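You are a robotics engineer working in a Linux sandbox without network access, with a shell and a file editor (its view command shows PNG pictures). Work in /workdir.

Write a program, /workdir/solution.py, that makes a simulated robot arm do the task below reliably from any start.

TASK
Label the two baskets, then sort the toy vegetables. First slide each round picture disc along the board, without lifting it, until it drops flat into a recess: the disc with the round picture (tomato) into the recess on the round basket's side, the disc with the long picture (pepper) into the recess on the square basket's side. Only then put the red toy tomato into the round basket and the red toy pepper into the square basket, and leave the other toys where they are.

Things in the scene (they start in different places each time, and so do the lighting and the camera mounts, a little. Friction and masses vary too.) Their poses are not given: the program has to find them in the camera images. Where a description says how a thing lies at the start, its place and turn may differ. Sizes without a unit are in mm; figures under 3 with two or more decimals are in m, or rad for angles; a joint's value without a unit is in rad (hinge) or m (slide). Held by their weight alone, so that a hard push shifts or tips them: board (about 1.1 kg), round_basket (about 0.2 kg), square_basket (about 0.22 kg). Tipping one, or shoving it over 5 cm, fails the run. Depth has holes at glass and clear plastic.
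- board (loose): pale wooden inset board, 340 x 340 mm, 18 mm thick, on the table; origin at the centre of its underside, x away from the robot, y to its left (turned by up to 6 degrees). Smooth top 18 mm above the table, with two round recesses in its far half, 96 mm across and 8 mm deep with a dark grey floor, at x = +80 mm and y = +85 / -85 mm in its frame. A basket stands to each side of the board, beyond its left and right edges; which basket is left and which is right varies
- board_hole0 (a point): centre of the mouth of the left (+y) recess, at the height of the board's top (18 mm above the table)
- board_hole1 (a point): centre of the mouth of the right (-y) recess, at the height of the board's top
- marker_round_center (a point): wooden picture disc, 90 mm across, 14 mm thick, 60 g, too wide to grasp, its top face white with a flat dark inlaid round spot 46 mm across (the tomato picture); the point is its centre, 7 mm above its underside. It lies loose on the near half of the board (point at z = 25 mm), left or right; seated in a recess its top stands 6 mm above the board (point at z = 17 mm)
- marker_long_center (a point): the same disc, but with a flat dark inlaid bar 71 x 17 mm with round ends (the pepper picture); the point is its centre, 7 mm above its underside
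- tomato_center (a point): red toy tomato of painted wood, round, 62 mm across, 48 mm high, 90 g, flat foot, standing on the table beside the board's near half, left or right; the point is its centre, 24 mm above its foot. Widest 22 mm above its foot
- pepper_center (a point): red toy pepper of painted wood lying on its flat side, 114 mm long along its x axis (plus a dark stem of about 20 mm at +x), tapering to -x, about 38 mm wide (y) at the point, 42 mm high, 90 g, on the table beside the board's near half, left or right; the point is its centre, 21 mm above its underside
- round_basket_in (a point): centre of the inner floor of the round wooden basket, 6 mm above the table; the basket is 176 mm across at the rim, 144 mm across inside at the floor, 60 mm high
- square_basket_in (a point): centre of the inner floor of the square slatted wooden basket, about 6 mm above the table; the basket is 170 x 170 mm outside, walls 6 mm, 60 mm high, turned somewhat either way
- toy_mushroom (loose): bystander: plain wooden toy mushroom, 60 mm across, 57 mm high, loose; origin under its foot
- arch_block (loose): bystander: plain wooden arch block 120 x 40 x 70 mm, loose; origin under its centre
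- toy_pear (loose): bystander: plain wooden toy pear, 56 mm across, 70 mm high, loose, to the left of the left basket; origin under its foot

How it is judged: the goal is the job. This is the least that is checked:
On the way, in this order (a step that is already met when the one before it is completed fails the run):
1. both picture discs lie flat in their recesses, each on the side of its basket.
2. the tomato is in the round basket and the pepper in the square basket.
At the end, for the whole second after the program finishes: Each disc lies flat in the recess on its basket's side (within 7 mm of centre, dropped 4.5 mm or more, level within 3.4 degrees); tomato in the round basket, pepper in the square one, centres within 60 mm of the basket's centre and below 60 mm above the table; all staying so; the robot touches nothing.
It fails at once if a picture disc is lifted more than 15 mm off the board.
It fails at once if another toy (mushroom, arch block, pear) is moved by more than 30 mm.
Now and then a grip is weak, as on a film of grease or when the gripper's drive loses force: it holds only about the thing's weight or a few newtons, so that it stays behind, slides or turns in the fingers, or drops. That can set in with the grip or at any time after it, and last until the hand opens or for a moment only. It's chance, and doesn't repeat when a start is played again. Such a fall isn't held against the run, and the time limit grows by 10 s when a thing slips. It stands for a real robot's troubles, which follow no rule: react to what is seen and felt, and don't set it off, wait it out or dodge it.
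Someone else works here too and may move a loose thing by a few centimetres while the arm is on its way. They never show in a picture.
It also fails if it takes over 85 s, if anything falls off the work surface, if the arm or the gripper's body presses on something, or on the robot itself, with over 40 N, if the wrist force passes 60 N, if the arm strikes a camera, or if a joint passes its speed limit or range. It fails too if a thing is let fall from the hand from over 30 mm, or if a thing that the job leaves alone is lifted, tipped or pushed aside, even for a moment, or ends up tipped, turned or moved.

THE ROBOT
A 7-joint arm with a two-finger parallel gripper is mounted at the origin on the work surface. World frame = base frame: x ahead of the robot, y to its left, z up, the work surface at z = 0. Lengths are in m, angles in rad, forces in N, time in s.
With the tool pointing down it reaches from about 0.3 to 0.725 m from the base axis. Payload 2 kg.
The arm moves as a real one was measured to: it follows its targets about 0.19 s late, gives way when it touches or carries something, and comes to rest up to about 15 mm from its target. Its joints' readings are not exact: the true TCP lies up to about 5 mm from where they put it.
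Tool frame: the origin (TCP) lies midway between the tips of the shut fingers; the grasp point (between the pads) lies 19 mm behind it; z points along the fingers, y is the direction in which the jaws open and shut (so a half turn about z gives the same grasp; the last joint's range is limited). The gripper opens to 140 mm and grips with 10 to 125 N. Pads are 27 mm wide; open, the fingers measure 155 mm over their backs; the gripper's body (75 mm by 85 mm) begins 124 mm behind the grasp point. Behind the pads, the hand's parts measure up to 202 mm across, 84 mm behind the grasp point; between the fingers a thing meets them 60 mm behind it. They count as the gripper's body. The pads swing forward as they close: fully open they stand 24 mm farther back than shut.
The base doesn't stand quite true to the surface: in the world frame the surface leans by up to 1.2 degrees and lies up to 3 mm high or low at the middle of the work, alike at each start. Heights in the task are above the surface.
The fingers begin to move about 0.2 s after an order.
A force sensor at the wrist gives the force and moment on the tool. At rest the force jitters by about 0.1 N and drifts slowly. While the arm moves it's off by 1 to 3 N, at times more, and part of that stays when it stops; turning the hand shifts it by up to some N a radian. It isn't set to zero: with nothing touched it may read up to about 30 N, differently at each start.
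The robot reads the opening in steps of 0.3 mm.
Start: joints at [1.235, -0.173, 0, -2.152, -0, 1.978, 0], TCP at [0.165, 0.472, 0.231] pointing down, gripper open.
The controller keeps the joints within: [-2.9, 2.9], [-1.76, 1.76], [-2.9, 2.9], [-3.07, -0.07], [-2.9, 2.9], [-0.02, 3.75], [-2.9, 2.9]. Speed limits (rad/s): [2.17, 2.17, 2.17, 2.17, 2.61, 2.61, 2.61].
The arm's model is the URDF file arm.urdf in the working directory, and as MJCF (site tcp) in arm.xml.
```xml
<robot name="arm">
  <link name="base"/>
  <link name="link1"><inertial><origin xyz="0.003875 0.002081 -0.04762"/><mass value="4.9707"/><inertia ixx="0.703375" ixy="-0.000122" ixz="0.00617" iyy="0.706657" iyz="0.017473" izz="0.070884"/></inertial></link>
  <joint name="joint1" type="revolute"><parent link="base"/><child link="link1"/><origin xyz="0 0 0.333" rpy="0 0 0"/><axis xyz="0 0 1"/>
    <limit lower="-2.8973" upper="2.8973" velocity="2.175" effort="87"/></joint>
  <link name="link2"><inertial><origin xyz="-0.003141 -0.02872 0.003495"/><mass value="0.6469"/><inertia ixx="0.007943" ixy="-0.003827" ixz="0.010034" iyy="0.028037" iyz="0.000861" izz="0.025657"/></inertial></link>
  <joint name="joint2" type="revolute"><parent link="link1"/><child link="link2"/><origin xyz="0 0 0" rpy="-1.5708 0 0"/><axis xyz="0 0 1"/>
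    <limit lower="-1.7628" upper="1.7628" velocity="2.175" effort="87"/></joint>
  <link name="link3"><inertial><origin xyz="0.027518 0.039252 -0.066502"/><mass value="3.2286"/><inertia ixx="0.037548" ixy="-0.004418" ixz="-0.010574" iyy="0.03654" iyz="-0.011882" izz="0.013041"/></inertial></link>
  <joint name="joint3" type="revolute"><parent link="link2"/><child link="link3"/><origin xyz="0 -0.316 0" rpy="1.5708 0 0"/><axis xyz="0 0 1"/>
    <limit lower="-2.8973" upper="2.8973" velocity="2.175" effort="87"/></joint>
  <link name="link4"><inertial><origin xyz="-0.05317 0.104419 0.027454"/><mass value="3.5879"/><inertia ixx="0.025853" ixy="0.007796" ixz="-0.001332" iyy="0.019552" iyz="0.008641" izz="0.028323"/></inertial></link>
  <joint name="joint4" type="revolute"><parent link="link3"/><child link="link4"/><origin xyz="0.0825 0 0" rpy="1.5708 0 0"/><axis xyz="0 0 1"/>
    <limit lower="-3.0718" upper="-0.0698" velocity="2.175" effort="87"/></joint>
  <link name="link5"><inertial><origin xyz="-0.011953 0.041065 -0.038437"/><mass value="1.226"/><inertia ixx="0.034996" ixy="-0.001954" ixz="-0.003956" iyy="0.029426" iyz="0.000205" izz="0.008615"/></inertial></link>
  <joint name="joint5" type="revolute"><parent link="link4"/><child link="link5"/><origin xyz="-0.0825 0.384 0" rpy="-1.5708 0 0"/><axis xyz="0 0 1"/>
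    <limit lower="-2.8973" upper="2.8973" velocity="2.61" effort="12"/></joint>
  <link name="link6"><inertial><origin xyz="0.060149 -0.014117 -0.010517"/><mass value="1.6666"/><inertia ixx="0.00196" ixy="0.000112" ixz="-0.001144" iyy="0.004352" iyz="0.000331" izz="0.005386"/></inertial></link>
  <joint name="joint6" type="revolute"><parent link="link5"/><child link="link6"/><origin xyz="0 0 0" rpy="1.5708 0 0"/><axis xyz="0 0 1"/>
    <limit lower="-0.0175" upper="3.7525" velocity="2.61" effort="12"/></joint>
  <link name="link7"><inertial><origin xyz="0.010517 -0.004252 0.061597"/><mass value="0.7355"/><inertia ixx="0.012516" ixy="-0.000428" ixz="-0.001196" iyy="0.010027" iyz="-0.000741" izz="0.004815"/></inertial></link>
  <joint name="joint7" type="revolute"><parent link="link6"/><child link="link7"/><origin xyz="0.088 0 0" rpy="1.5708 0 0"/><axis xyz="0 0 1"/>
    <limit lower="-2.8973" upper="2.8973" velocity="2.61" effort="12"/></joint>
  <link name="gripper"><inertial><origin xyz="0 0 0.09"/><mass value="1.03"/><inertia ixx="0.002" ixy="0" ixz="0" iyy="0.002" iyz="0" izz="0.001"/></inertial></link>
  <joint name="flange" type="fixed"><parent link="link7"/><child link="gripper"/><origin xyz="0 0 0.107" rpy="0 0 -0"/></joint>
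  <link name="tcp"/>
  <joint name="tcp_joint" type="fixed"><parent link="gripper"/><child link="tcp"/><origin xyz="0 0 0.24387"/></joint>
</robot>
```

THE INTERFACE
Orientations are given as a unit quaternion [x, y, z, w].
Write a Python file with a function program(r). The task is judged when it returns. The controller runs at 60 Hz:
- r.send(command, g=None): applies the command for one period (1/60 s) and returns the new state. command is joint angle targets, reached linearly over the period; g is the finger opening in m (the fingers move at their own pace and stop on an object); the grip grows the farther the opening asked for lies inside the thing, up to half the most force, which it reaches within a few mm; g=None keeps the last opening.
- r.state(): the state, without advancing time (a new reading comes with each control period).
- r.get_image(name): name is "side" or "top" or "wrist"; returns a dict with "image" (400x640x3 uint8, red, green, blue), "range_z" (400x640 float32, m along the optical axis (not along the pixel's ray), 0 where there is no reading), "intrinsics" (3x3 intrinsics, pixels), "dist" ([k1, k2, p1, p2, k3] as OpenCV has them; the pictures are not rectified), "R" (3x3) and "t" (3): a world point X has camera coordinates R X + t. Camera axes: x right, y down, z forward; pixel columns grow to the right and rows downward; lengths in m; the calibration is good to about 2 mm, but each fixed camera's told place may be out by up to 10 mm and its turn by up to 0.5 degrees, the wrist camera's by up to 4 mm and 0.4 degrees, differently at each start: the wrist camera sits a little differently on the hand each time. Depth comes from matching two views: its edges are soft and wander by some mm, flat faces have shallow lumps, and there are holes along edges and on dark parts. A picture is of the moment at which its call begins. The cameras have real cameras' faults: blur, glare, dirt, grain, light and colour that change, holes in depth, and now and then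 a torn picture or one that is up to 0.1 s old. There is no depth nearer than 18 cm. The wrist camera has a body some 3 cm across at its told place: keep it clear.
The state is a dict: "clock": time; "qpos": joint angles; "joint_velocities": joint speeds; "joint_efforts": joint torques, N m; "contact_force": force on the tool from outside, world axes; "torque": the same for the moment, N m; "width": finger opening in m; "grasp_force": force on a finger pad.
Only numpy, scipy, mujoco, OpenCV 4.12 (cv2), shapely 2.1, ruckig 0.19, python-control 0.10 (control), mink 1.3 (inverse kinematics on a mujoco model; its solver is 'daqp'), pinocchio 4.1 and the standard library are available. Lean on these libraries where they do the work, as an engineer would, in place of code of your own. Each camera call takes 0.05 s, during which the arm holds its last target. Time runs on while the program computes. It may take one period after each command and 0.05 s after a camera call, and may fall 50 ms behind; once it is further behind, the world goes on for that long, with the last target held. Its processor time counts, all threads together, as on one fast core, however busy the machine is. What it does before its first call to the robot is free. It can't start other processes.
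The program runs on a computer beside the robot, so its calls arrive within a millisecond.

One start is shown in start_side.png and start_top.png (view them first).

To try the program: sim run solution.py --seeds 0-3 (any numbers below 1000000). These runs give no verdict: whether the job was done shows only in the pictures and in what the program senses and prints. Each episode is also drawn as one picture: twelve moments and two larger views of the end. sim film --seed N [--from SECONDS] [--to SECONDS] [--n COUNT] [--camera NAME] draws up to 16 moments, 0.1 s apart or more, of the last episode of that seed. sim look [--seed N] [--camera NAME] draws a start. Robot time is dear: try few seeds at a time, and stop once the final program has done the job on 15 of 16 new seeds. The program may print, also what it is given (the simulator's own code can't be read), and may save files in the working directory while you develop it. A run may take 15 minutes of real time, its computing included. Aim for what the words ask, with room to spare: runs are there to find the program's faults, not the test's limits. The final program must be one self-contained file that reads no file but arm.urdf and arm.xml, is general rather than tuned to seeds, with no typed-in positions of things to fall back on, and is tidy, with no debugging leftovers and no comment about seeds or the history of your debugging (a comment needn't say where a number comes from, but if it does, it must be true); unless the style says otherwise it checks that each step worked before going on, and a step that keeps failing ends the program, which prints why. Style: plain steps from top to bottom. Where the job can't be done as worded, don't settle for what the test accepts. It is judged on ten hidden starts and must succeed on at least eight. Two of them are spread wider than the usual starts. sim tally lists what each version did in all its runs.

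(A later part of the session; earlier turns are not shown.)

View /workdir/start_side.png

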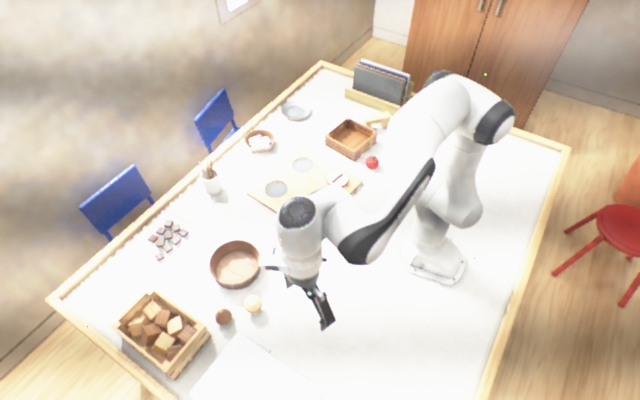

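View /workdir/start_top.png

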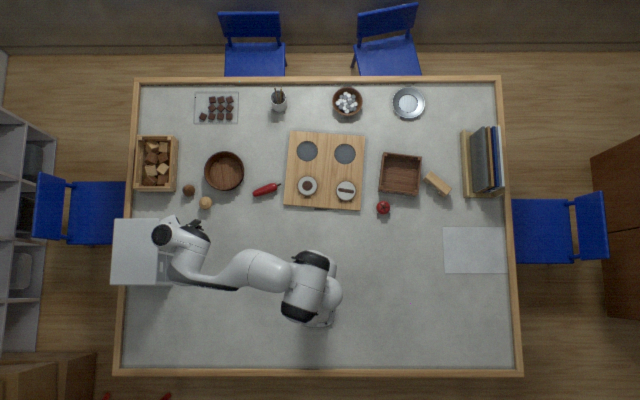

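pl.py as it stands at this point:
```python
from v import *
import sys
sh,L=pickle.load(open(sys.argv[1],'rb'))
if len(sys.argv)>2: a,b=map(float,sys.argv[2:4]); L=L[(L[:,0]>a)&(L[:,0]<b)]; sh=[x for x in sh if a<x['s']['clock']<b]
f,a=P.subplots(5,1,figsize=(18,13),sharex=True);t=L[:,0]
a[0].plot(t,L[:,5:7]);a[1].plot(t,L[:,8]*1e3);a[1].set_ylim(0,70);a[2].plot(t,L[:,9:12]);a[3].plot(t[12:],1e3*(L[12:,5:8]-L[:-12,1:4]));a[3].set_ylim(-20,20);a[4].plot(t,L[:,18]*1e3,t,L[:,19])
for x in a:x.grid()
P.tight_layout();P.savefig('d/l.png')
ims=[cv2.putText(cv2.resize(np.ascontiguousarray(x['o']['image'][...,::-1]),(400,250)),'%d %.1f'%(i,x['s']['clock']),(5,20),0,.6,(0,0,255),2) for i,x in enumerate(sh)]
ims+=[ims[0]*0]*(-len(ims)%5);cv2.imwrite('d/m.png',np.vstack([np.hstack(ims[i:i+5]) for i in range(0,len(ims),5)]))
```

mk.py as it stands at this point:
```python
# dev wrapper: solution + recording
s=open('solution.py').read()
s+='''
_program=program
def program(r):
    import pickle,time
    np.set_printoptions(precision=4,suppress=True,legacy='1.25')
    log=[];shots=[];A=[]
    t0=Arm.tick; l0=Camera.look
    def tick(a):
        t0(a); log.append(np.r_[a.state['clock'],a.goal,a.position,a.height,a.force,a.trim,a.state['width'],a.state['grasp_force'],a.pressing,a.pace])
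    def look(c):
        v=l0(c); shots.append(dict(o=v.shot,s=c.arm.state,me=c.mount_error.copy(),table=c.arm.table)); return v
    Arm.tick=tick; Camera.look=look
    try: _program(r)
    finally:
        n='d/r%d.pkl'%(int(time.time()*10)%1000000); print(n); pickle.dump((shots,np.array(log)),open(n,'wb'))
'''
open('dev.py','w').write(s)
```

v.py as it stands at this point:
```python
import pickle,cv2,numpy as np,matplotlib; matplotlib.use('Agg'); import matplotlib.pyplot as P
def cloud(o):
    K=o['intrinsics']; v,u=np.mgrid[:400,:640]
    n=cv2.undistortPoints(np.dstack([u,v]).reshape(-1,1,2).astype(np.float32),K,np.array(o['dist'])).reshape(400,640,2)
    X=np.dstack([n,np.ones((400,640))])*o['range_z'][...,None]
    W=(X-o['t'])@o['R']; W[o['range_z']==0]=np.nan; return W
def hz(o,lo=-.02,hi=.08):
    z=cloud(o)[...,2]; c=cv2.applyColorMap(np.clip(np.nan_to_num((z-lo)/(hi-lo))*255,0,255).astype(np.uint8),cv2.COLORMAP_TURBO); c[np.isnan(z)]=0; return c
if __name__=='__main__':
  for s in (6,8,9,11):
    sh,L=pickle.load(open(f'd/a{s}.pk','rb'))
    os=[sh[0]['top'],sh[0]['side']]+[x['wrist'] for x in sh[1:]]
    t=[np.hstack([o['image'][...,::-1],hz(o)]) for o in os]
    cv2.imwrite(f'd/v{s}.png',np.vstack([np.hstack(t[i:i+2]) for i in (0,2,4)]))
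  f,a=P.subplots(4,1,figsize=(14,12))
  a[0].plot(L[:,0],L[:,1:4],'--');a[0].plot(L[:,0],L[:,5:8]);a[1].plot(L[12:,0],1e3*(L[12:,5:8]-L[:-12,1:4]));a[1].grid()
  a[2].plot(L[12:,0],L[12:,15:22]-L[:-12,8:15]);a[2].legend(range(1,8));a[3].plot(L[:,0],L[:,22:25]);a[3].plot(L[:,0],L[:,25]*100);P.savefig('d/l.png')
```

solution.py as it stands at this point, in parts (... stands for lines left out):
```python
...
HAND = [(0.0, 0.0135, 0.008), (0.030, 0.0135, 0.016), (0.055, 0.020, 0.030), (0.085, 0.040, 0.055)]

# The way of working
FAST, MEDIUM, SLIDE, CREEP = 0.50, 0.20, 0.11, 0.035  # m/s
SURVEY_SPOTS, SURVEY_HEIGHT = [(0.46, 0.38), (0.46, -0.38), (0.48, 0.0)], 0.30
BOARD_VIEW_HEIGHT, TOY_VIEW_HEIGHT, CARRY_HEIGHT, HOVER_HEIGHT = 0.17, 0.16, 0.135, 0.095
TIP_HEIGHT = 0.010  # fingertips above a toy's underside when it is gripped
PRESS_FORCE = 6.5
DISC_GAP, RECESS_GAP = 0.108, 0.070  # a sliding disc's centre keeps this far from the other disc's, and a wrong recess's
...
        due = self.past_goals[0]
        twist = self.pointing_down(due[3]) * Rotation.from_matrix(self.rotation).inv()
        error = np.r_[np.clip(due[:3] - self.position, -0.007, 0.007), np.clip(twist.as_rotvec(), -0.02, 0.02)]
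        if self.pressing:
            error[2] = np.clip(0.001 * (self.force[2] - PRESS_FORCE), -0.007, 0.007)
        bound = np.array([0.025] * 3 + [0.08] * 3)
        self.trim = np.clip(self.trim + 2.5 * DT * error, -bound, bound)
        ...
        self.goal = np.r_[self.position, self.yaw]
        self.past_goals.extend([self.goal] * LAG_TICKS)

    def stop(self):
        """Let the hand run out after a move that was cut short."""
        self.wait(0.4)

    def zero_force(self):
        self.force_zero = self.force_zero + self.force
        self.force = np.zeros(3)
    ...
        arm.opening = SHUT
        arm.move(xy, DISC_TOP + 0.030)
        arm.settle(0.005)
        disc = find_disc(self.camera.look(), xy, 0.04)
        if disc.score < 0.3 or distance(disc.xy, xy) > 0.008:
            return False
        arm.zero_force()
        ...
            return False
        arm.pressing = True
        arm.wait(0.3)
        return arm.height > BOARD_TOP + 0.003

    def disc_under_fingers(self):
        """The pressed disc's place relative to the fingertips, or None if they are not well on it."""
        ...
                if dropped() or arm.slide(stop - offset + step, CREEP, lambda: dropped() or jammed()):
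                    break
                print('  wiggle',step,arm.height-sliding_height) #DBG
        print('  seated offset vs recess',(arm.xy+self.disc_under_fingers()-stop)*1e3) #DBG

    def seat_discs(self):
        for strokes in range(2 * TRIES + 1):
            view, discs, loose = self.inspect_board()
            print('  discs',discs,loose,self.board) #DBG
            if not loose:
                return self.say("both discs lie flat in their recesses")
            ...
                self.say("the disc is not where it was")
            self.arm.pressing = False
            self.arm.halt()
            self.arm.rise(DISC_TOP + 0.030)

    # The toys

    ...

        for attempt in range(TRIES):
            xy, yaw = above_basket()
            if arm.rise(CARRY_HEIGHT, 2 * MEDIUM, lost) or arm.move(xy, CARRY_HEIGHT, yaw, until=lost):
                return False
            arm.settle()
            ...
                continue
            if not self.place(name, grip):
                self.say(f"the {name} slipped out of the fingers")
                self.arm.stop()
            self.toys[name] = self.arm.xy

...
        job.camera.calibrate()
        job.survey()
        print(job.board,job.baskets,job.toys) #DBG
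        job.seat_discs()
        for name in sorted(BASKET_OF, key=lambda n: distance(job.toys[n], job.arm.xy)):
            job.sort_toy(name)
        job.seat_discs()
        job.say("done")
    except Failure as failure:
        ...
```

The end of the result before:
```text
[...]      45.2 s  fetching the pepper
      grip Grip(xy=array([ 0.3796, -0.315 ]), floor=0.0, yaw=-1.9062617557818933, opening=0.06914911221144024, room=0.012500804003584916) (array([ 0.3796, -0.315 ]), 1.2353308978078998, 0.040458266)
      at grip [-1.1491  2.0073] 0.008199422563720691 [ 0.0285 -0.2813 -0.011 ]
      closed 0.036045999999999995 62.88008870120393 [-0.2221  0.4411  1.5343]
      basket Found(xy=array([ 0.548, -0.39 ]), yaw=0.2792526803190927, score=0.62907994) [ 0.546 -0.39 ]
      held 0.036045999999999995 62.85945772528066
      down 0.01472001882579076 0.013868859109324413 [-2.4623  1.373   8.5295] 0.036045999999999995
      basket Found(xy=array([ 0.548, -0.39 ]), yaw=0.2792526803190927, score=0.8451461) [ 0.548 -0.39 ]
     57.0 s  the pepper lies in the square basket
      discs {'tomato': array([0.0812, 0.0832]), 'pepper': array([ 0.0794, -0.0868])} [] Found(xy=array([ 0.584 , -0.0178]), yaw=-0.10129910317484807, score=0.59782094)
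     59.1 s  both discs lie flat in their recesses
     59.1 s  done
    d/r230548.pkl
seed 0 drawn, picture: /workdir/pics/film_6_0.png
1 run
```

```bash
cd /workdir; python pl.py d/r230548.pkl
```

View /workdir/pics/film_6_0.png

View /workdir/d/l.png

View /workdir/d/m.png

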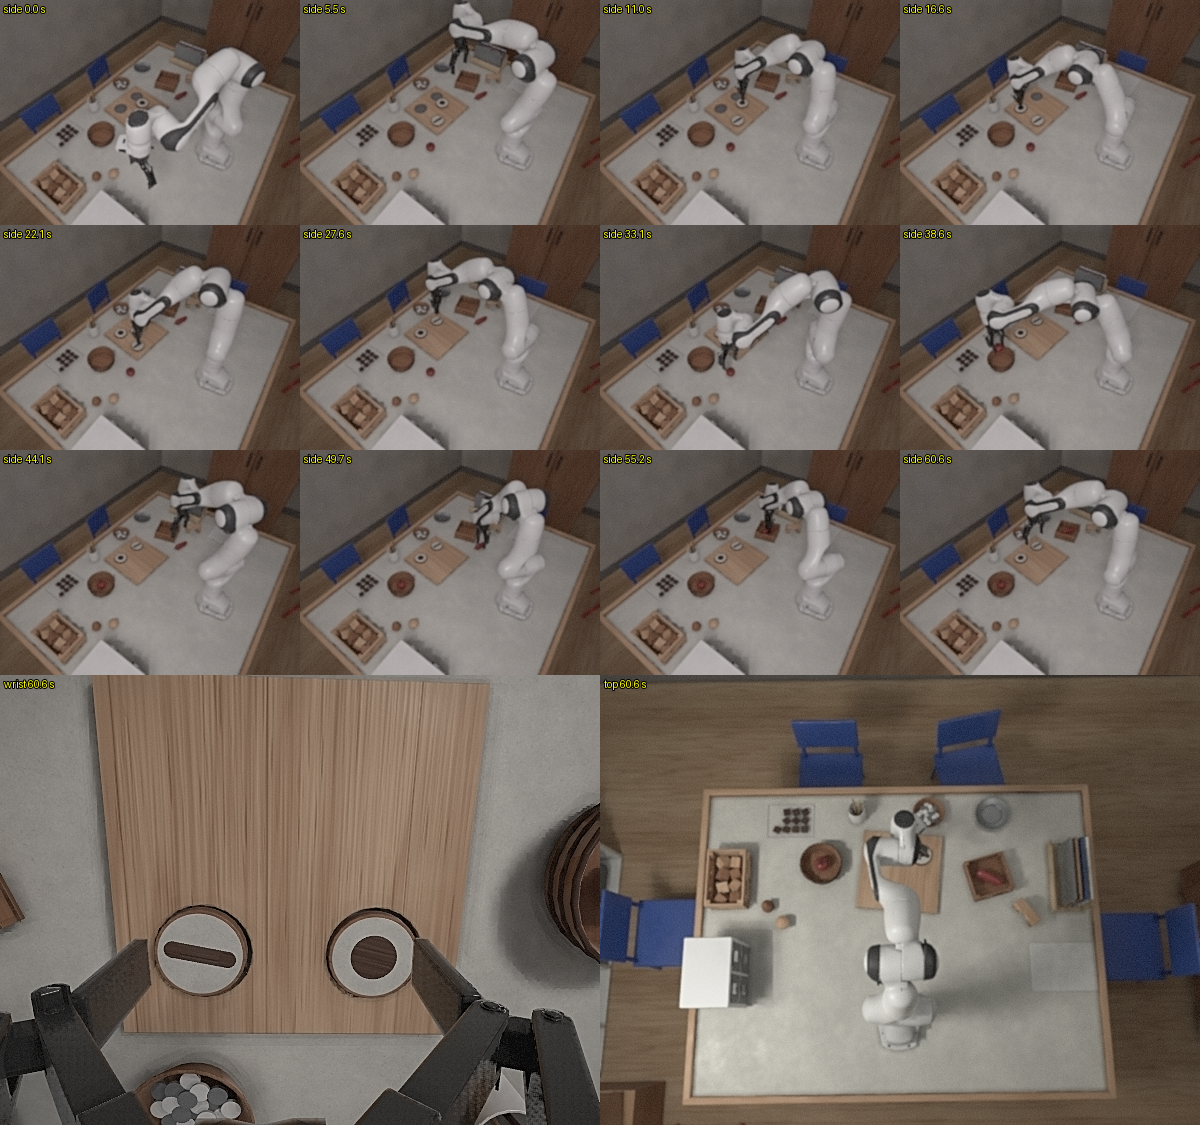

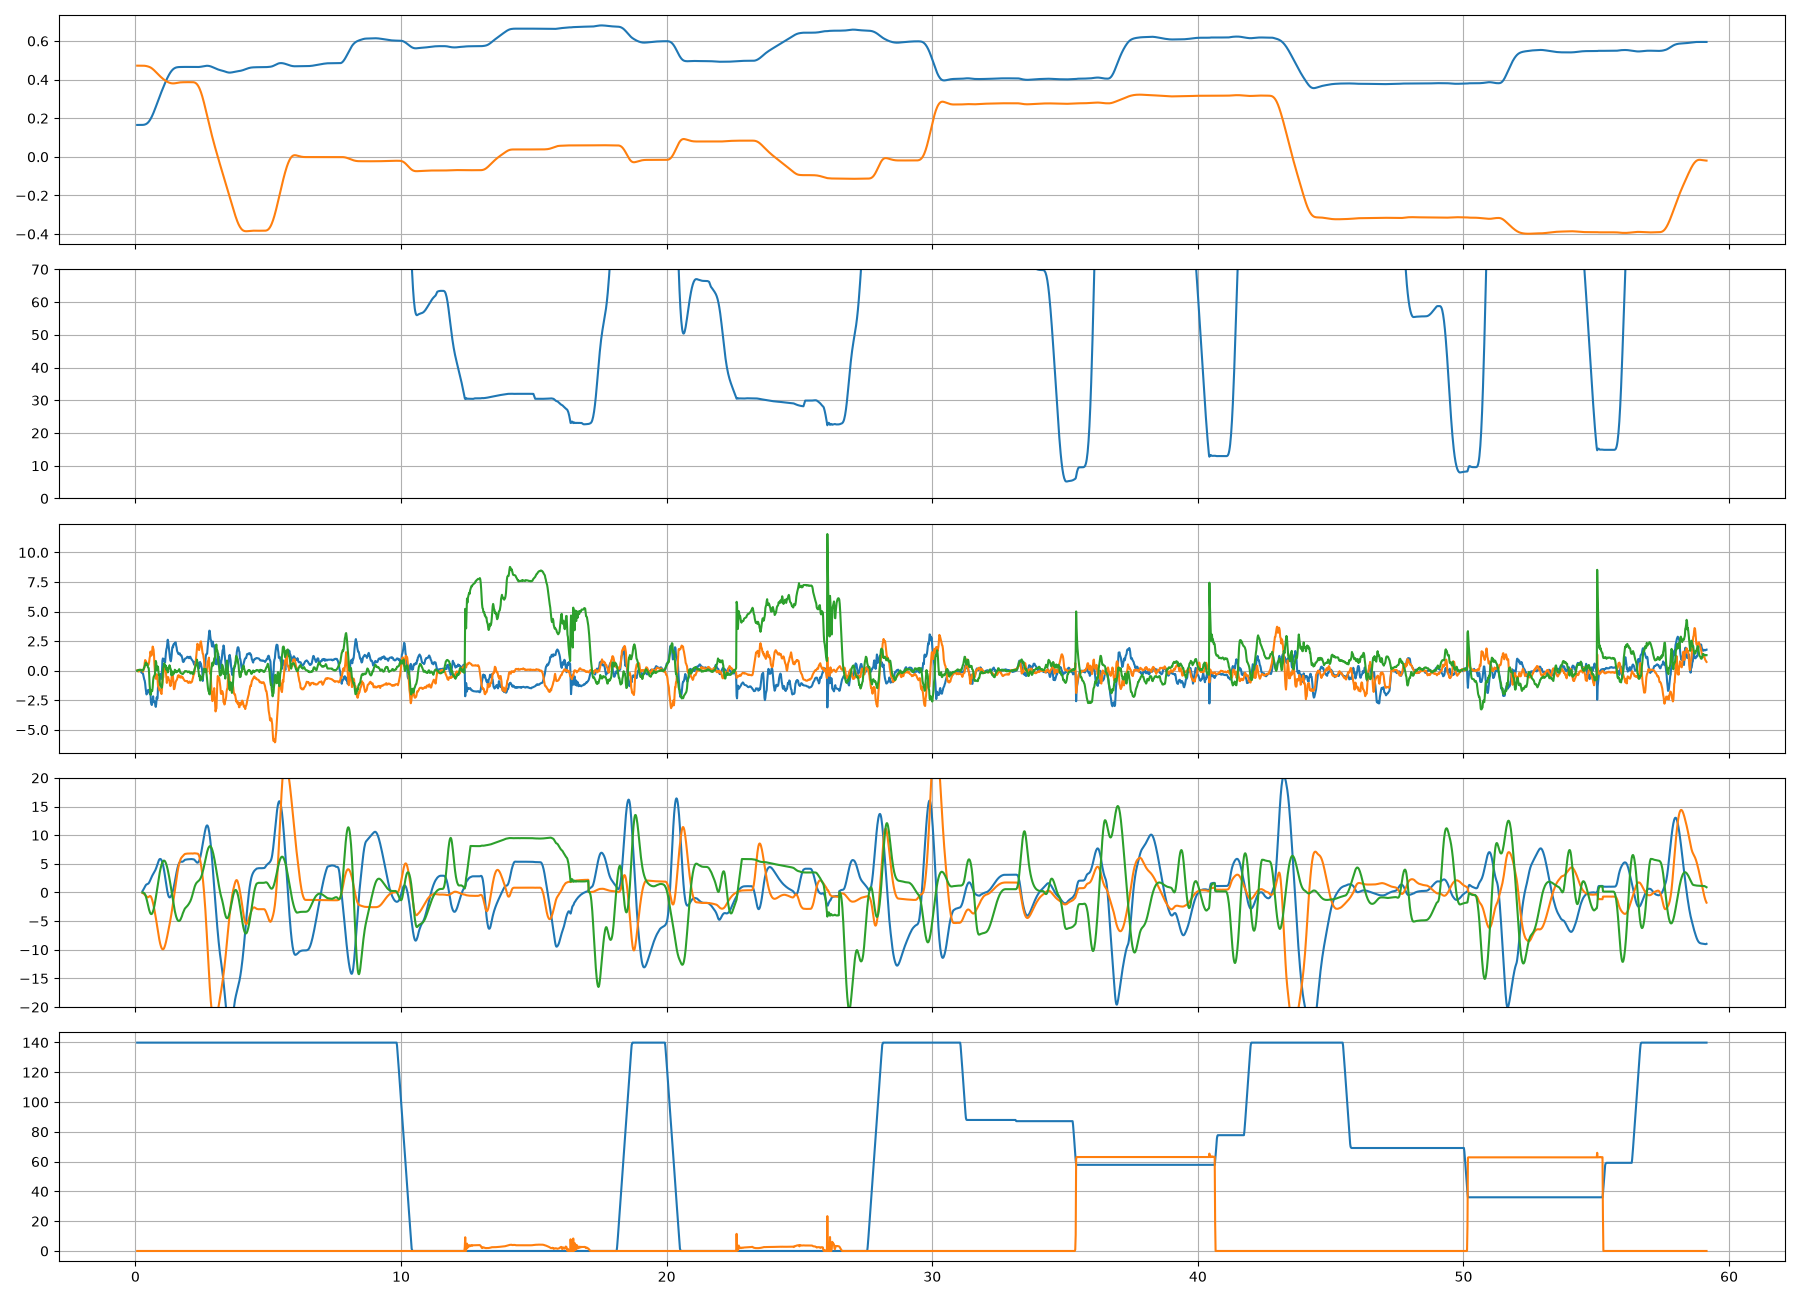

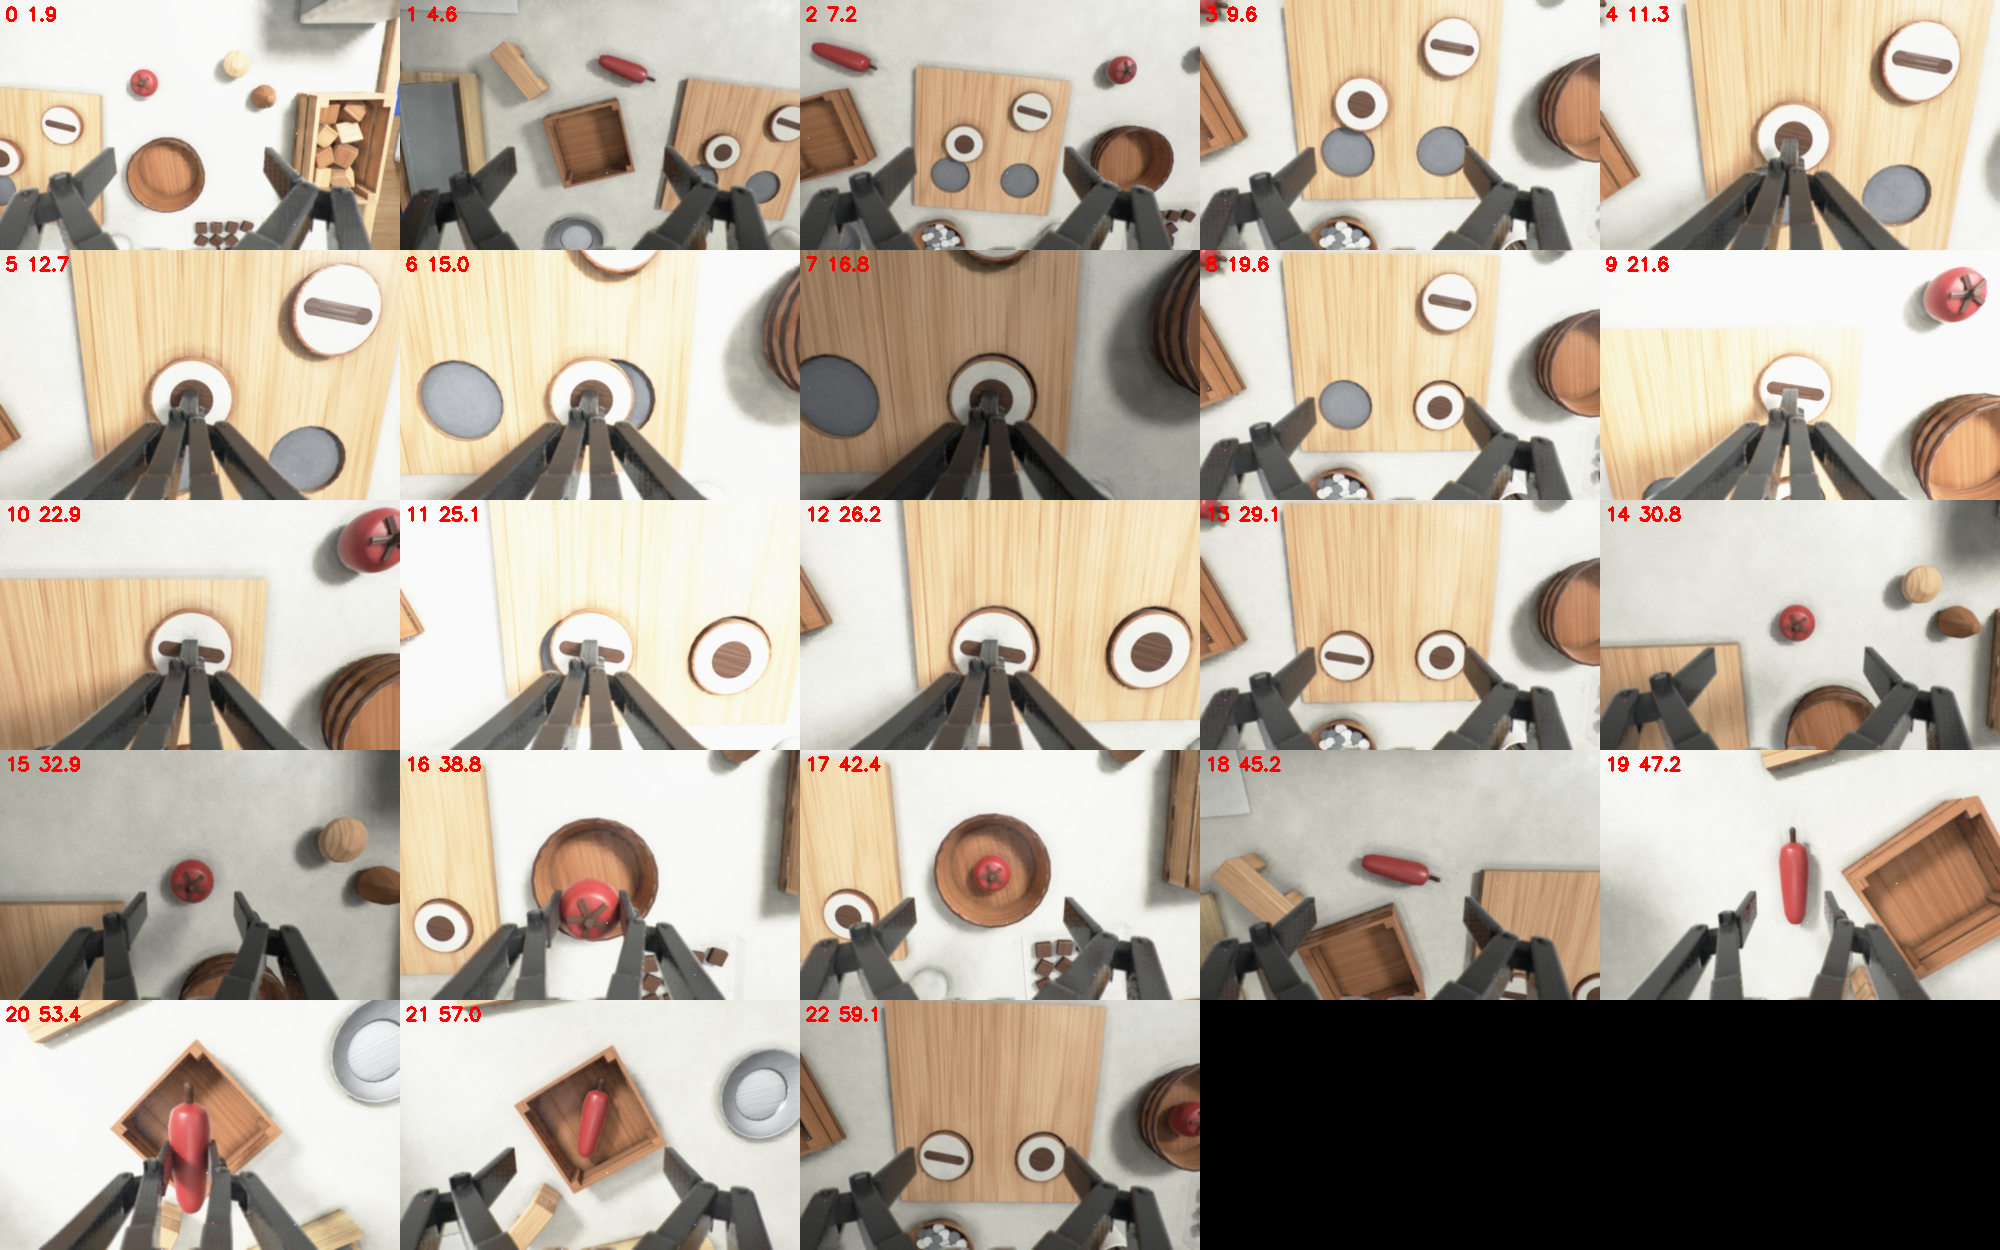

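```bash
cd /workdir; python - <<'E'
s=open('solution.py').read()
def rep(a,b):
    global s
    assert a in s,a
    s=s.replace(a,b)
rep('''        if self.pressing:
            error[2] =''','''        # Errors made at speed are lag rather than friction: they are not learnt, and the old trim fades.
        rush = max(self.speed, distance(self.goal[:3], due[:3]) / (LAG_TICKS * DT)) + 0.1 * abs(self.yaw - due[3]) / (LAG_TICKS * DT)
        calm = 1 / (1 + (rush / 0.06) ** 2)
        error = calm * error - (rush > 0.15) * self.trim
        if self.pressing:
            error[2] =''')
rep("error = calm * error - (rush > 0.15) * self.trim","error = calm * error - (rush > 0.15 and not self.pressing) * self.trim")
rep("TIP_HEIGHT = 0.010","TIP_HEIGHT = 0.012")
rep('''            self.arm.rise(DISC_TOP + 0.030)
''','')
rep('''    def stop(self):
        """Let the hand run out after a move that was cut short."""
        self.wait(0.4)

''','')
rep("self.arm.stop()","self.arm.settle()")
rep("arm.move(xy, CARRY_HEIGHT, yaw, until=lost)","arm.move(xy, CARRY_HEIGHT, yaw, CARRY, lost)")
rep("CARRY_HEIGHT, 2 * MEDIUM, lost","CARRY_HEIGHT, CARRY, lost")
rep("FAST, MEDIUM, SLIDE, CREEP = 0.50, 0.20,","FAST, CARRY, MEDIUM, SLIDE, CREEP = 0.50, 0.35, 0.20,")
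rep('''        return arm.height > BOARD_TOP + 0.003
''','''        error = arm.height - disc_face(view, disc.xy)[0]
        print('  zerr',error) #DBG
        if abs(error) < 0.007:  # the touch tells how high the camera really sits
            self.camera.mount_error[2] += error
        return arm.height > BOARD_TOP + 0.003
''')
rep('''        disc = find_disc(self.camera.look(), xy, 0.04)
''','''        view = self.camera.look()
        disc = find_disc(view, xy, 0.04)
''')
rep('''        job.seat_discs()
        job.say("done")''','''        if job.arm.state["clock"] < 78:
            job.seat_discs()  # a last look: nothing should have disturbed them
        job.say("done")''')
rep('''        print('  seated offset vs recess',(arm.xy+self.disc_under_fingers()-stop)*1e3) #DBG
''','')
rep("print('  discs',discs,loose,self.board)","print('  discs',*discs.items(),loose,*self.board)")
open('solution.py','w').write(s)
E
python mk.py; sim run dev.py --seeds 5,7,9,11 2>&1 | sed 's/array//g;s/\\(\\.[0-9]\\{4\\}\\)[0-9]*/\\1/g' | sed -E 's/(\.[0-9]{4})[0-9]+/\1/g'
```

```text
seed 5: ran (52.36 s, 0.26 s of it while the program computed)
  peaks (forces smoothed over 0.04 s; joint_speed as a share of its limit): {'wrist_N': 12.99, 'joint_speed': 0.54}
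  printed:
    Found(xy=([0.5375, 0.114 ]), yaw=-0.0581, score=0.6220) {'square': Found(xy=([0.5429, 0.4379]), yaw=0.4188, score=0.7303), 'round': Found(xy=([ 0.52  , -0.2856]), yaw=0.0, score=0.7398)} {'pepper': ([0.4137, 0.3665]), 'tomato': ([ 0.4175, -0.393 ])}
      discs ('tomato', ([-0.0844,  0.0793])) ('pepper', ([-0.0783, -0.0761])) ['tomato', 'pepper'] [0.5382 0.1163] -0.0556 0.4804
      8.1 s  sliding the pepper disc to its recess
      recess shift [-0.9783 -0.3446]
      zerr -0.0005
      off [2.4275 0.8208] h 0.0333 F [-2.0464 -0.1912  8.1909]
      off [2.4327 0.8738] h 0.0333 F [-1.6372 -0.2965  8.4991]
      end [0.7773 2.0309] dh -0.0075 F [-1.2019  0.1395  5.31  ]
      discs ('tomato', ([-0.085,  0.079])) ('pepper', ([0.08  , 0.0828])) ['tomato'] [0.5388 0.1165] -0.0559 0.4904
     16.6 s  sliding the tomato disc to its recess
      recess shift [-1.8256 -0.051 ]
      zerr 0.0001
      off [1.2129 3.4751] h 0.0332 F [-1.3149 -0.9762  6.9099]
      off [1.483  3.7856] h 0.0331 F [-0.8109  1.1809  8.1869]
      end [ 0.0443 -1.9256] dh -0.0077 F [-1.6097  0.1028  5.4201]
      discs ('tomato', ([ 0.0785, -0.0862])) ('pepper', ([0.0806, 0.0832])) [] [0.5381 0.1166] -0.0597 0.4595
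     25.1 s  both discs lie flat in their recesses
      basket Found(xy=([0.5415, 0.441 ]), yaw=0.4188, score=0.3873) [0.5429 0.4379]
     26.6 s  fetching the pepper
      grip Grip(xy=([0.4089, 0.3665]), floor=0.0, yaw=0.2353, opening=0.0707, room=0.014) (([0.4089, 0.3665]), -2.9062, 0.0403)
      at grip [-0.6169 -1.1882] 0.0095 [-0.4604 -0.1605 -0.4093]
      closed 0.0355 63.4605 [-0.1143  0.1553  0.5451]
      basket Found(xy=([0.5446, 0.4401]), yaw=0.4188, score=0.5875) [0.5415 0.441 ]
      held 0.0355 63.4605
      down 0.0164 0.0155 [-2.4512 -1.0881  7.723 ] 0.0355
      basket Found(xy=([0.544 , 0.4402]), yaw=0.4188, score=0.8402) [0.5446 0.4401]
     36.4 s  the pepper lies in the square basket
      basket Found(xy=([ 0.52  , -0.2849]), yaw=0.0, score=0.6953) [ 0.52   -0.2856]
     39.2 s  fetching the tomato
      grip Grip(xy=([ 0.4179, -0.3931]), floor=0.0014, yaw=0.1570, opening=0.0877, room=0.014) (([ 0.4179, -0.3931]), 1.2215, 0.0494)
      at grip [-0.9938  0.4618] 0.0104 [-0.1627 -0.1009 -0.6692]
      closed 0.0575 64.9876 [-0.4162  0.1402  1.3456]
      basket Found(xy=([ 0.5233, -0.2828]), yaw=0.0, score=0.6613) [ 0.52   -0.2849]
      held 0.0575 64.9799
      down 0.0172 0.0159 [-2.3618  0.9422  8.1354] 0.0575
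      basket Found(xy=([ 0.522 , -0.2834]), yaw=0.0, score=0.8829) [ 0.5233 -0.2828]
     48.7 s  the tomato lies in the round basket
      discs ('tomato', ([ 0.0767, -0.0868])) ('pepper', ([0.0798, 0.0825])) [] [0.5392 0.1167] -0.0545 0.4900
     50.9 s  both discs lie flat in their recesses
     50.9 s  done
    d/r231578.pkl
seed 7: ran (52.51 s, 0.28 s of it while the program computed)
  peaks (forces smoothed over 0.04 s; joint_speed as a share of its limit): {'wrist_N': 12.06, 'joint_speed': 0.63}
  printed:
    Found(xy=([0.562, 0.016]), yaw=-0.0654, score=0.7174) {'round': Found(xy=([0.536, 0.386]), yaw=0.0, score=0.8774), 'square': Found(xy=([ 0.5248, -0.4251]), yaw=-0.1396, score=0.8411)} {'pepper': ([ 0.4053, -0.3168]), 'tomato': ([0.3343, 0.2845])}
      discs ('tomato', ([-0.08  , -0.0844])) ('pepper', ([-0.0776,  0.0772])) ['tomato', 'pepper'] [0.5636 0.0181] -0.0584 0.5100
      8.1 s  sliding the pepper disc to its recess
      recess shift [-1.9125 -0.7381]
      zerr -0.0029
      off [1.8538 3.341 ] h 0.0333 F [-1.6851 -1.0007  7.0806]
      off [1.8671 3.9457] h 0.0332 F [-2.2479  1.4552  8.3798]
      end [ 0.472  -2.0233] dh -0.0078 F [-1.6878 -0.0725  5.7481]
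      discs ('tomato', ([-0.0803, -0.0843])) ('pepper', ([ 0.078 , -0.0864])) ['tomato'] [0.5639 0.018 ] -0.0582 0.4875
     16.7 s  sliding the tomato disc to its recess
      recess shift [-1.4075 -0.9433]
      zerr 0.0001
      off [2.4952 0.0057] h 0.0331 F [-2.0885 -0.2227  7.5914]
      off [ 2.4613 -0.0069] h 0.0331 F [-2.0609 -0.6639  8.4607]
      end [1.6051 2.1545] dh -0.0077 F [-1.2935  0.0804  5.2821]
      discs ('tomato', ([0.0804, 0.0827])) ('pepper', ([ 0.0776, -0.0864])) [] [0.5643 0.018 ] -0.0594 0.5041
     25.2 s  both discs lie flat in their recesses
      basket Found(xy=([0.5328, 0.3865]), yaw=0.0, score=0.3330) [0.536 0.386]
     26.7 s  fetching the tomato
      grip Grip(xy=([0.3276, 0.2839]), floor=0.0016, yaw=-0.0582, opening=0.0881, room=0.014) (([0.3276, 0.2839]), 1.3118, 0.0496)
      at grip [-1.0968 -0.9707] 0.0109 [-0.0134 -0.036  -0.341 ]
      closed 0.0572 63.7932 [-0.4278 -0.4142  2.6649]
      basket Found(xy=([0.5368, 0.388 ]), yaw=0.0, score=0.6383) [0.5328 0.3865]
      held 0.0572 63.7869
      down 0.0178 0.0157 [-2.6396 -0.9914  7.7015] 0.0575
      basket Found(xy=([0.536, 0.388]), yaw=0.0, score=0.8967) [0.5368 0.388 ]
     36.6 s  the tomato lies in the round basket
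      basket Found(xy=([ 0.5252, -0.424 ]), yaw=-0.1396, score=0.4832) [ 0.5248 -0.4251]
     39.3 s  fetching the pepper
      grip Grip(xy=([ 0.4076, -0.3142]), floor=0.0, yaw=-0.6750, opening=0.0695, room=0.014) (([ 0.4076, -0.3142]), 2.4665, 0.0407)
      at grip [-1.1091  0.4822] 0.0094 [ 0.0587  0.1469 -0.1666]
      closed 0.0360 62.6116 [-0.5301  0.2008  1.445 ]
      basket Found(xy=([ 0.5306, -0.426 ]), yaw=-0.1396, score=0.5975) [ 0.5252 -0.424 ]
      held 0.0360 62.6032
      down 0.0165 0.0153 [-0.6191  0.0477  0.249 ] 0.0360
      basket Found(xy=([ 0.53  , -0.4258]), yaw=-0.1396, score=0.8652) [ 0.5306 -0.426 ]
     49.1 s  the pepper lies in the square basket
      discs ('tomato', ([0.0806, 0.0826])) ('pepper', ([ 0.0775, -0.0865])) [] [0.5643 0.018 ] -0.0572 0.5009
     51.1 s  both discs lie flat in their recesses
     51.1 s  done
    d/r231580.pkl
seed 9: ran (61.56 s, 0.16 s of it while the program computed)
  peaks (forces smoothed over 0.04 s; joint_speed as a share of its limit): {'wrist_N': 11.66, 'joint_speed': 0.56}; upsets: ['round_basket was moved 22 mm at 40.1 s']
  printed:
    Found(xy=([0.558 , 0.0427]), yaw=0.0429, score=0.6689) {'square': Found(xy=([0.504, 0.492]), yaw=0.2094, score=0.7781), 'round': Found(xy=([ 0.515 , -0.4075]), yaw=0.0, score=0.8536)} {'pepper': ([ 0.3536, -0.2658]), 'tomato': ([0.498 , 0.2914])}
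      discs ('tomato', ([-0.0136,  0.0911])) ('pepper', ([-0.064 , -0.0184])) ['tomato', 'pepper'] [0.5614 0.0456] 0.0469 0.4950
      8.1 s  sliding the pepper disc out of the way
      zerr -0.0024
      off [3.2725 0.7248] h 0.0332 F [-1.1231 -0.0575  6.5856]
      end [ 8.2067 -0.1973] dh -0.0001 F [1.5992 0.0026 6.8168]
      discs ('tomato', ([-0.0136,  0.0911])) ('pepper', ([-0.0862, -0.0112])) ['tomato', 'pepper'] [0.5614 0.0457] 0.0469 0.4806
     14.3 s  sliding the tomato disc to its recess
      recess shift [-1.8284 -0.8915]
      zerr 0.0001
      off [2.1397 3.2613] h 0.0331 F [-0.9134 -0.8887  5.582 ]
      off [2.3154 3.7635] h 0.0329 F [-1.4399  0.5378  7.3039]
      end [-0.9816 -1.5452] dh -0.0077 F [-1.3771  0.0093  5.4937]
      discs ('tomato', ([ 0.0788, -0.0863])) ('pepper', ([-0.086 , -0.0107])) ['pepper'] [0.5612 0.0452] 0.0480 0.4778
     23.0 s  sliding the pepper disc to its recess
      recess shift [-1.0768 -0.4555]
      zerr -0.0002
      off [3.0634 0.3363] h 0.0333 F [-2.0144 -0.2452  7.0771]
      off [3.0333 0.3257] h 0.0333 F [-1.8144 -0.7244  8.6353]
      end [0.2995 1.6267] dh -0.0075 F [-1.5033 -0.291   5.5864]
      discs ('tomato', ([ 0.0787, -0.0867])) ('pepper', ([0.0789, 0.0828])) [] [0.5611 0.0454] 0.0504 0.4793
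     31.5 s  both discs lie flat in their recesses
      basket Found(xy=([ 0.447, -0.475]), yaw=0.0, score=3.4924e-09) [ 0.515  -0.4075]
     33.0 s  fetching the tomato
      grip Grip(xy=([0.4977, 0.2913]), floor=0.0015, yaw=0.0480, opening=0.0860, room=0.014) (([0.4977, 0.2913]), 1.6529, 0.0495)
      at grip [1.176  0.2622] 0.0097 [ 0.2676 -0.1926 -0.2141]
      closed 0.0575 64.1228 [0.0402 0.0541 1.1965]
      basket Found(xy=([ 0.5003, -0.416 ]), yaw=0.0, score=0.6608) [ 0.515  -0.4075]
      held 0.0575 64.1185
      down 0.0167 0.0155 [ 0.002   0.037  -0.2891] 0.0575
      basket Found(xy=([ 0.4988, -0.4171]), yaw=0.0, score=0.8890) [ 0.5003 -0.416 ]
     45.0 s  the tomato lies in the round basket
      basket Found(xy=([0.437, 0.425]), yaw=0.0, score=1.3154e-08) [0.504 0.492]
     46.6 s  fetching the pepper
      grip Grip(xy=([ 0.3552, -0.2612]), floor=0.0, yaw=-1.2100, opening=0.0694, room=0.014) (([ 0.3552, -0.2612]), 1.9315, 0.0402)
      at grip [-1.0045  0.6179] 0.0096 [ 0.019  -0.3162 -0.5509]
      closed 0.0360 62.5992 [0.0718 0.1008 1.67  ]
      basket Found(xy=([0.504, 0.496]), yaw=0.2094, score=0.6282) [0.504 0.492]
      held 0.0360 62.5745
      down 0.0164 0.0154 [-1.8132 -1.5007  7.3505] 0.0360
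      basket Found(xy=([0.504, 0.496]), yaw=0.2094, score=0.8790) [0.504 0.496]
     58.2 s  the pepper lies in the square basket
      discs ('tomato', ([ 0.0785, -0.0866])) ('pepper', ([0.0782, 0.0829])) [] [0.5614 0.0453] 0.0484 0.4912
     60.2 s  both discs lie flat in their recesses
     60.2 s  done
    d/r231650.pkl
seed 11: ran (54.56 s, 0.23 s of it while the program computed)
  peaks (forces smoothed over 0.04 s; joint_speed as a share of its limit): {'wrist_N': 12.95, 'joint_speed': 0.55}
  printed:
    Found(xy=([ 0.57  , -0.1121]), yaw=-0.1067, score=0.6474) {'square': Found(xy=([0.58 , 0.398]), yaw=0.3490, score=0.8504), 'round': Found(xy=([ 0.5719, -0.416 ]), yaw=0.0, score=0.8944)} {'pepper': ([ 0.4158, -0.3762]), 'tomato': ([0.4633, 0.3044])}
      discs ('tomato', ([-0.1031,  0.1073])) ('pepper', ([-0.0775, -0.0763])) ['tomato', 'pepper'] [ 0.5728 -0.11  ] -0.1031 0.5332
      8.1 s  sliding the pepper disc to its recess
      recess shift [-1.1318 -0.9617]
      zerr -0.0003
      off [ 2.5614 -2.5245] h 0.0331 F [-1.8388  0.0392  7.0225]
      off [ 2.6271 -2.5397] h 0.0331 F [-1.813  -0.5405  7.7614]
      end [1.0683 1.8894] dh -0.0077 F [-1.3475  0.4549  5.2759]
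      discs ('tomato', ([-0.1034,  0.1073])) ('pepper', ([0.0797, 0.0821])) ['tomato'] [ 0.573  -0.1101] -0.1038 0.5260
     16.5 s  sliding the tomato disc to its recess
      recess shift [-1.4792  0.0283]
      zerr -4.5399e-05
      off [2.5171 1.8116] h 0.0332 F [-1.6565  0.2133  6.7947]
      off [2.558  1.9746] h 0.0331 F [-1.4397  1.2766  8.0899]
      end [ 0.6382 -2.1362] dh -0.0076 F [-1.3207  0.5256  5.6265]
      discs ('tomato', ([ 0.0778, -0.0864])) ('pepper', ([0.0794, 0.0823])) [] [ 0.5732 -0.1103] -0.1047 0.5129
     25.4 s  both discs lie flat in their recesses
      basket Found(xy=([0.513, 0.331]), yaw=0.0, score=1.3154e-08) [0.58  0.398]
     27.0 s  fetching the pepper
      grip Grip(xy=([ 0.4157, -0.3757]), floor=0.0, yaw=0.1253, opening=0.0696, room=0.014) (([ 0.4157, -0.3757]), -3.0162, 0.0403)
      at grip [-0.5966  0.4591] 0.0100 [-0.0094 -0.0665 -0.1118]
      closed 0.0352 64.7217 [-0.0413  0.067   0.0773]
      basket Found(xy=([0.5823, 0.3994]), yaw=0.3490, score=0.5972) [0.58  0.398]
      held 0.0352 64.7256
      down 0.0176 0.0158 [-0.3327 -0.4263  0.8306] 0.0352
      basket Found(xy=([0.582, 0.4  ]), yaw=0.3490, score=0.8654) [0.5823 0.3994]
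     38.7 s  the pepper lies in the square basket
      basket Found(xy=([ 0.505, -0.483]), yaw=0.0, score=3.4924e-09) [ 0.5719 -0.416 ]
     40.1 s  fetching the tomato
      grip Grip(xy=([0.4611, 0.3038]), floor=0.0017, yaw=-0.0872, opening=0.0877, room=0.014) (([0.4611, 0.3038]), 1.7374, 0.0497)
      at grip [-0.6739 -1.1073] 0.0111 [-0.1396 -0.0671 -0.0144]
      closed 0.0572 64.1697 [-0.7775 -0.7226  2.4279]
      basket Found(xy=([ 0.5768, -0.416 ]), yaw=0.0, score=0.6355) [ 0.5719 -0.416 ]
      held 0.0572 64.1738
      down 0.0180 0.0160 [-0.5954  0.0652  2.0208] 0.0572
      basket Found(xy=([ 0.576, -0.416]), yaw=0.0, score=0.9013) [ 0.5768 -0.416 ]
     51.5 s  the tomato lies in the round basket
      discs ('tomato', ([ 0.0777, -0.0869])) ('pepper', ([0.0799, 0.0818])) [] [ 0.573 -0.11 ] -0.1017 0.5333
     53.1 s  both discs lie flat in their recesses
     53.1 s  done
    d/r231590.pkl
seed 5 drawn, picture: /workdir/pics/film_10_5.png
seed 7 drawn, picture: /workdir/pics/film_10_7.png
seed 9 drawn, picture: /workdir/pics/film_10_9.png
seed 11 drawn, picture: /workdir/pics/film_10_11.png
4 run
```

View /workdir/pics/film_10_9.png

```bash
cd /workdir; cat > lat.py <<'E'
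from v import *
import sys
f,a=P.subplots(1,2,figsize=(16,8))
for n in sys.argv[1:]:
    sh,L=pickle.load(open(n,'rb'))
    low=(L[:,8]<.09)&(L[:,18]>.02)&(L[:,18]<.12)
    i=np.flatnonzero(low)
    for seg in np.split(i,np.flatnonzero(np.diff(i)>1)+1):
        if L[seg,8].min()>.025: continue
        k=seg[L[seg,8].argmin()]; d=np.linalg.norm(L[seg,5:7]-L[k,1:3],axis=1)*1e3
        a[0].plot(d[seg<=k],L[seg,8][seg<=k]*1e3);a[1].plot(d[seg>=k],L[seg,8][seg>=k]*1e3)
P.savefig('d/l.png')
sh,L=pickle.load(open('d/r231650.pkl','rb'));k=np.searchsorted(L[:,0],40.1);print(L[k,5:9])
E
python lat.py d/r231578.pkl d/r231580.pkl d/r231650.pkl d/r231590.pkl
```

View /workdir/d/l.png

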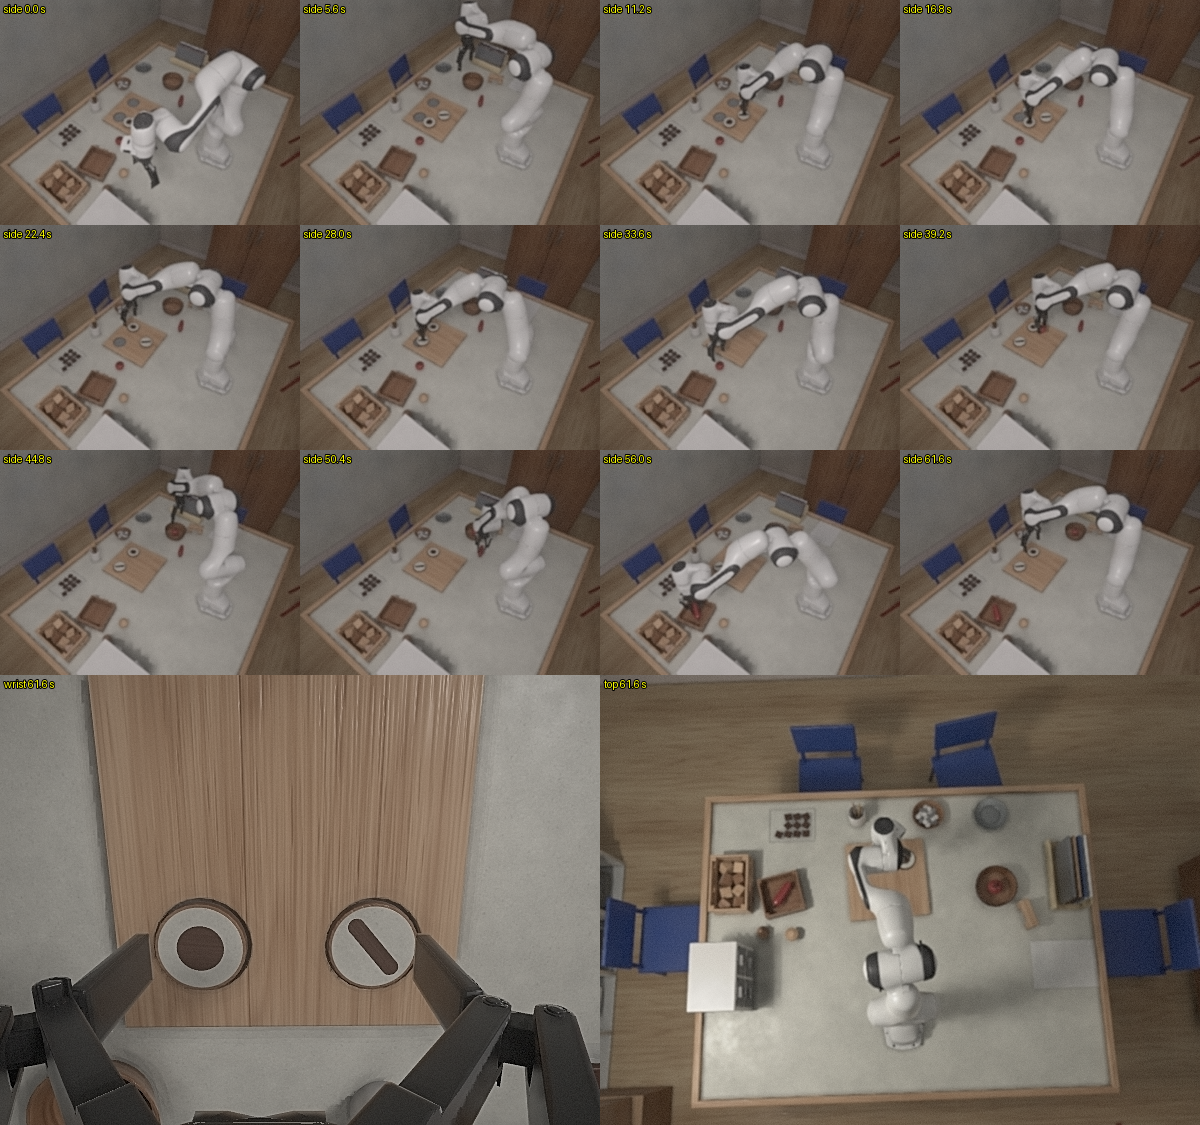

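```text
[ 0.50370574 -0.27211907  0.14110346  0.13677843]
```

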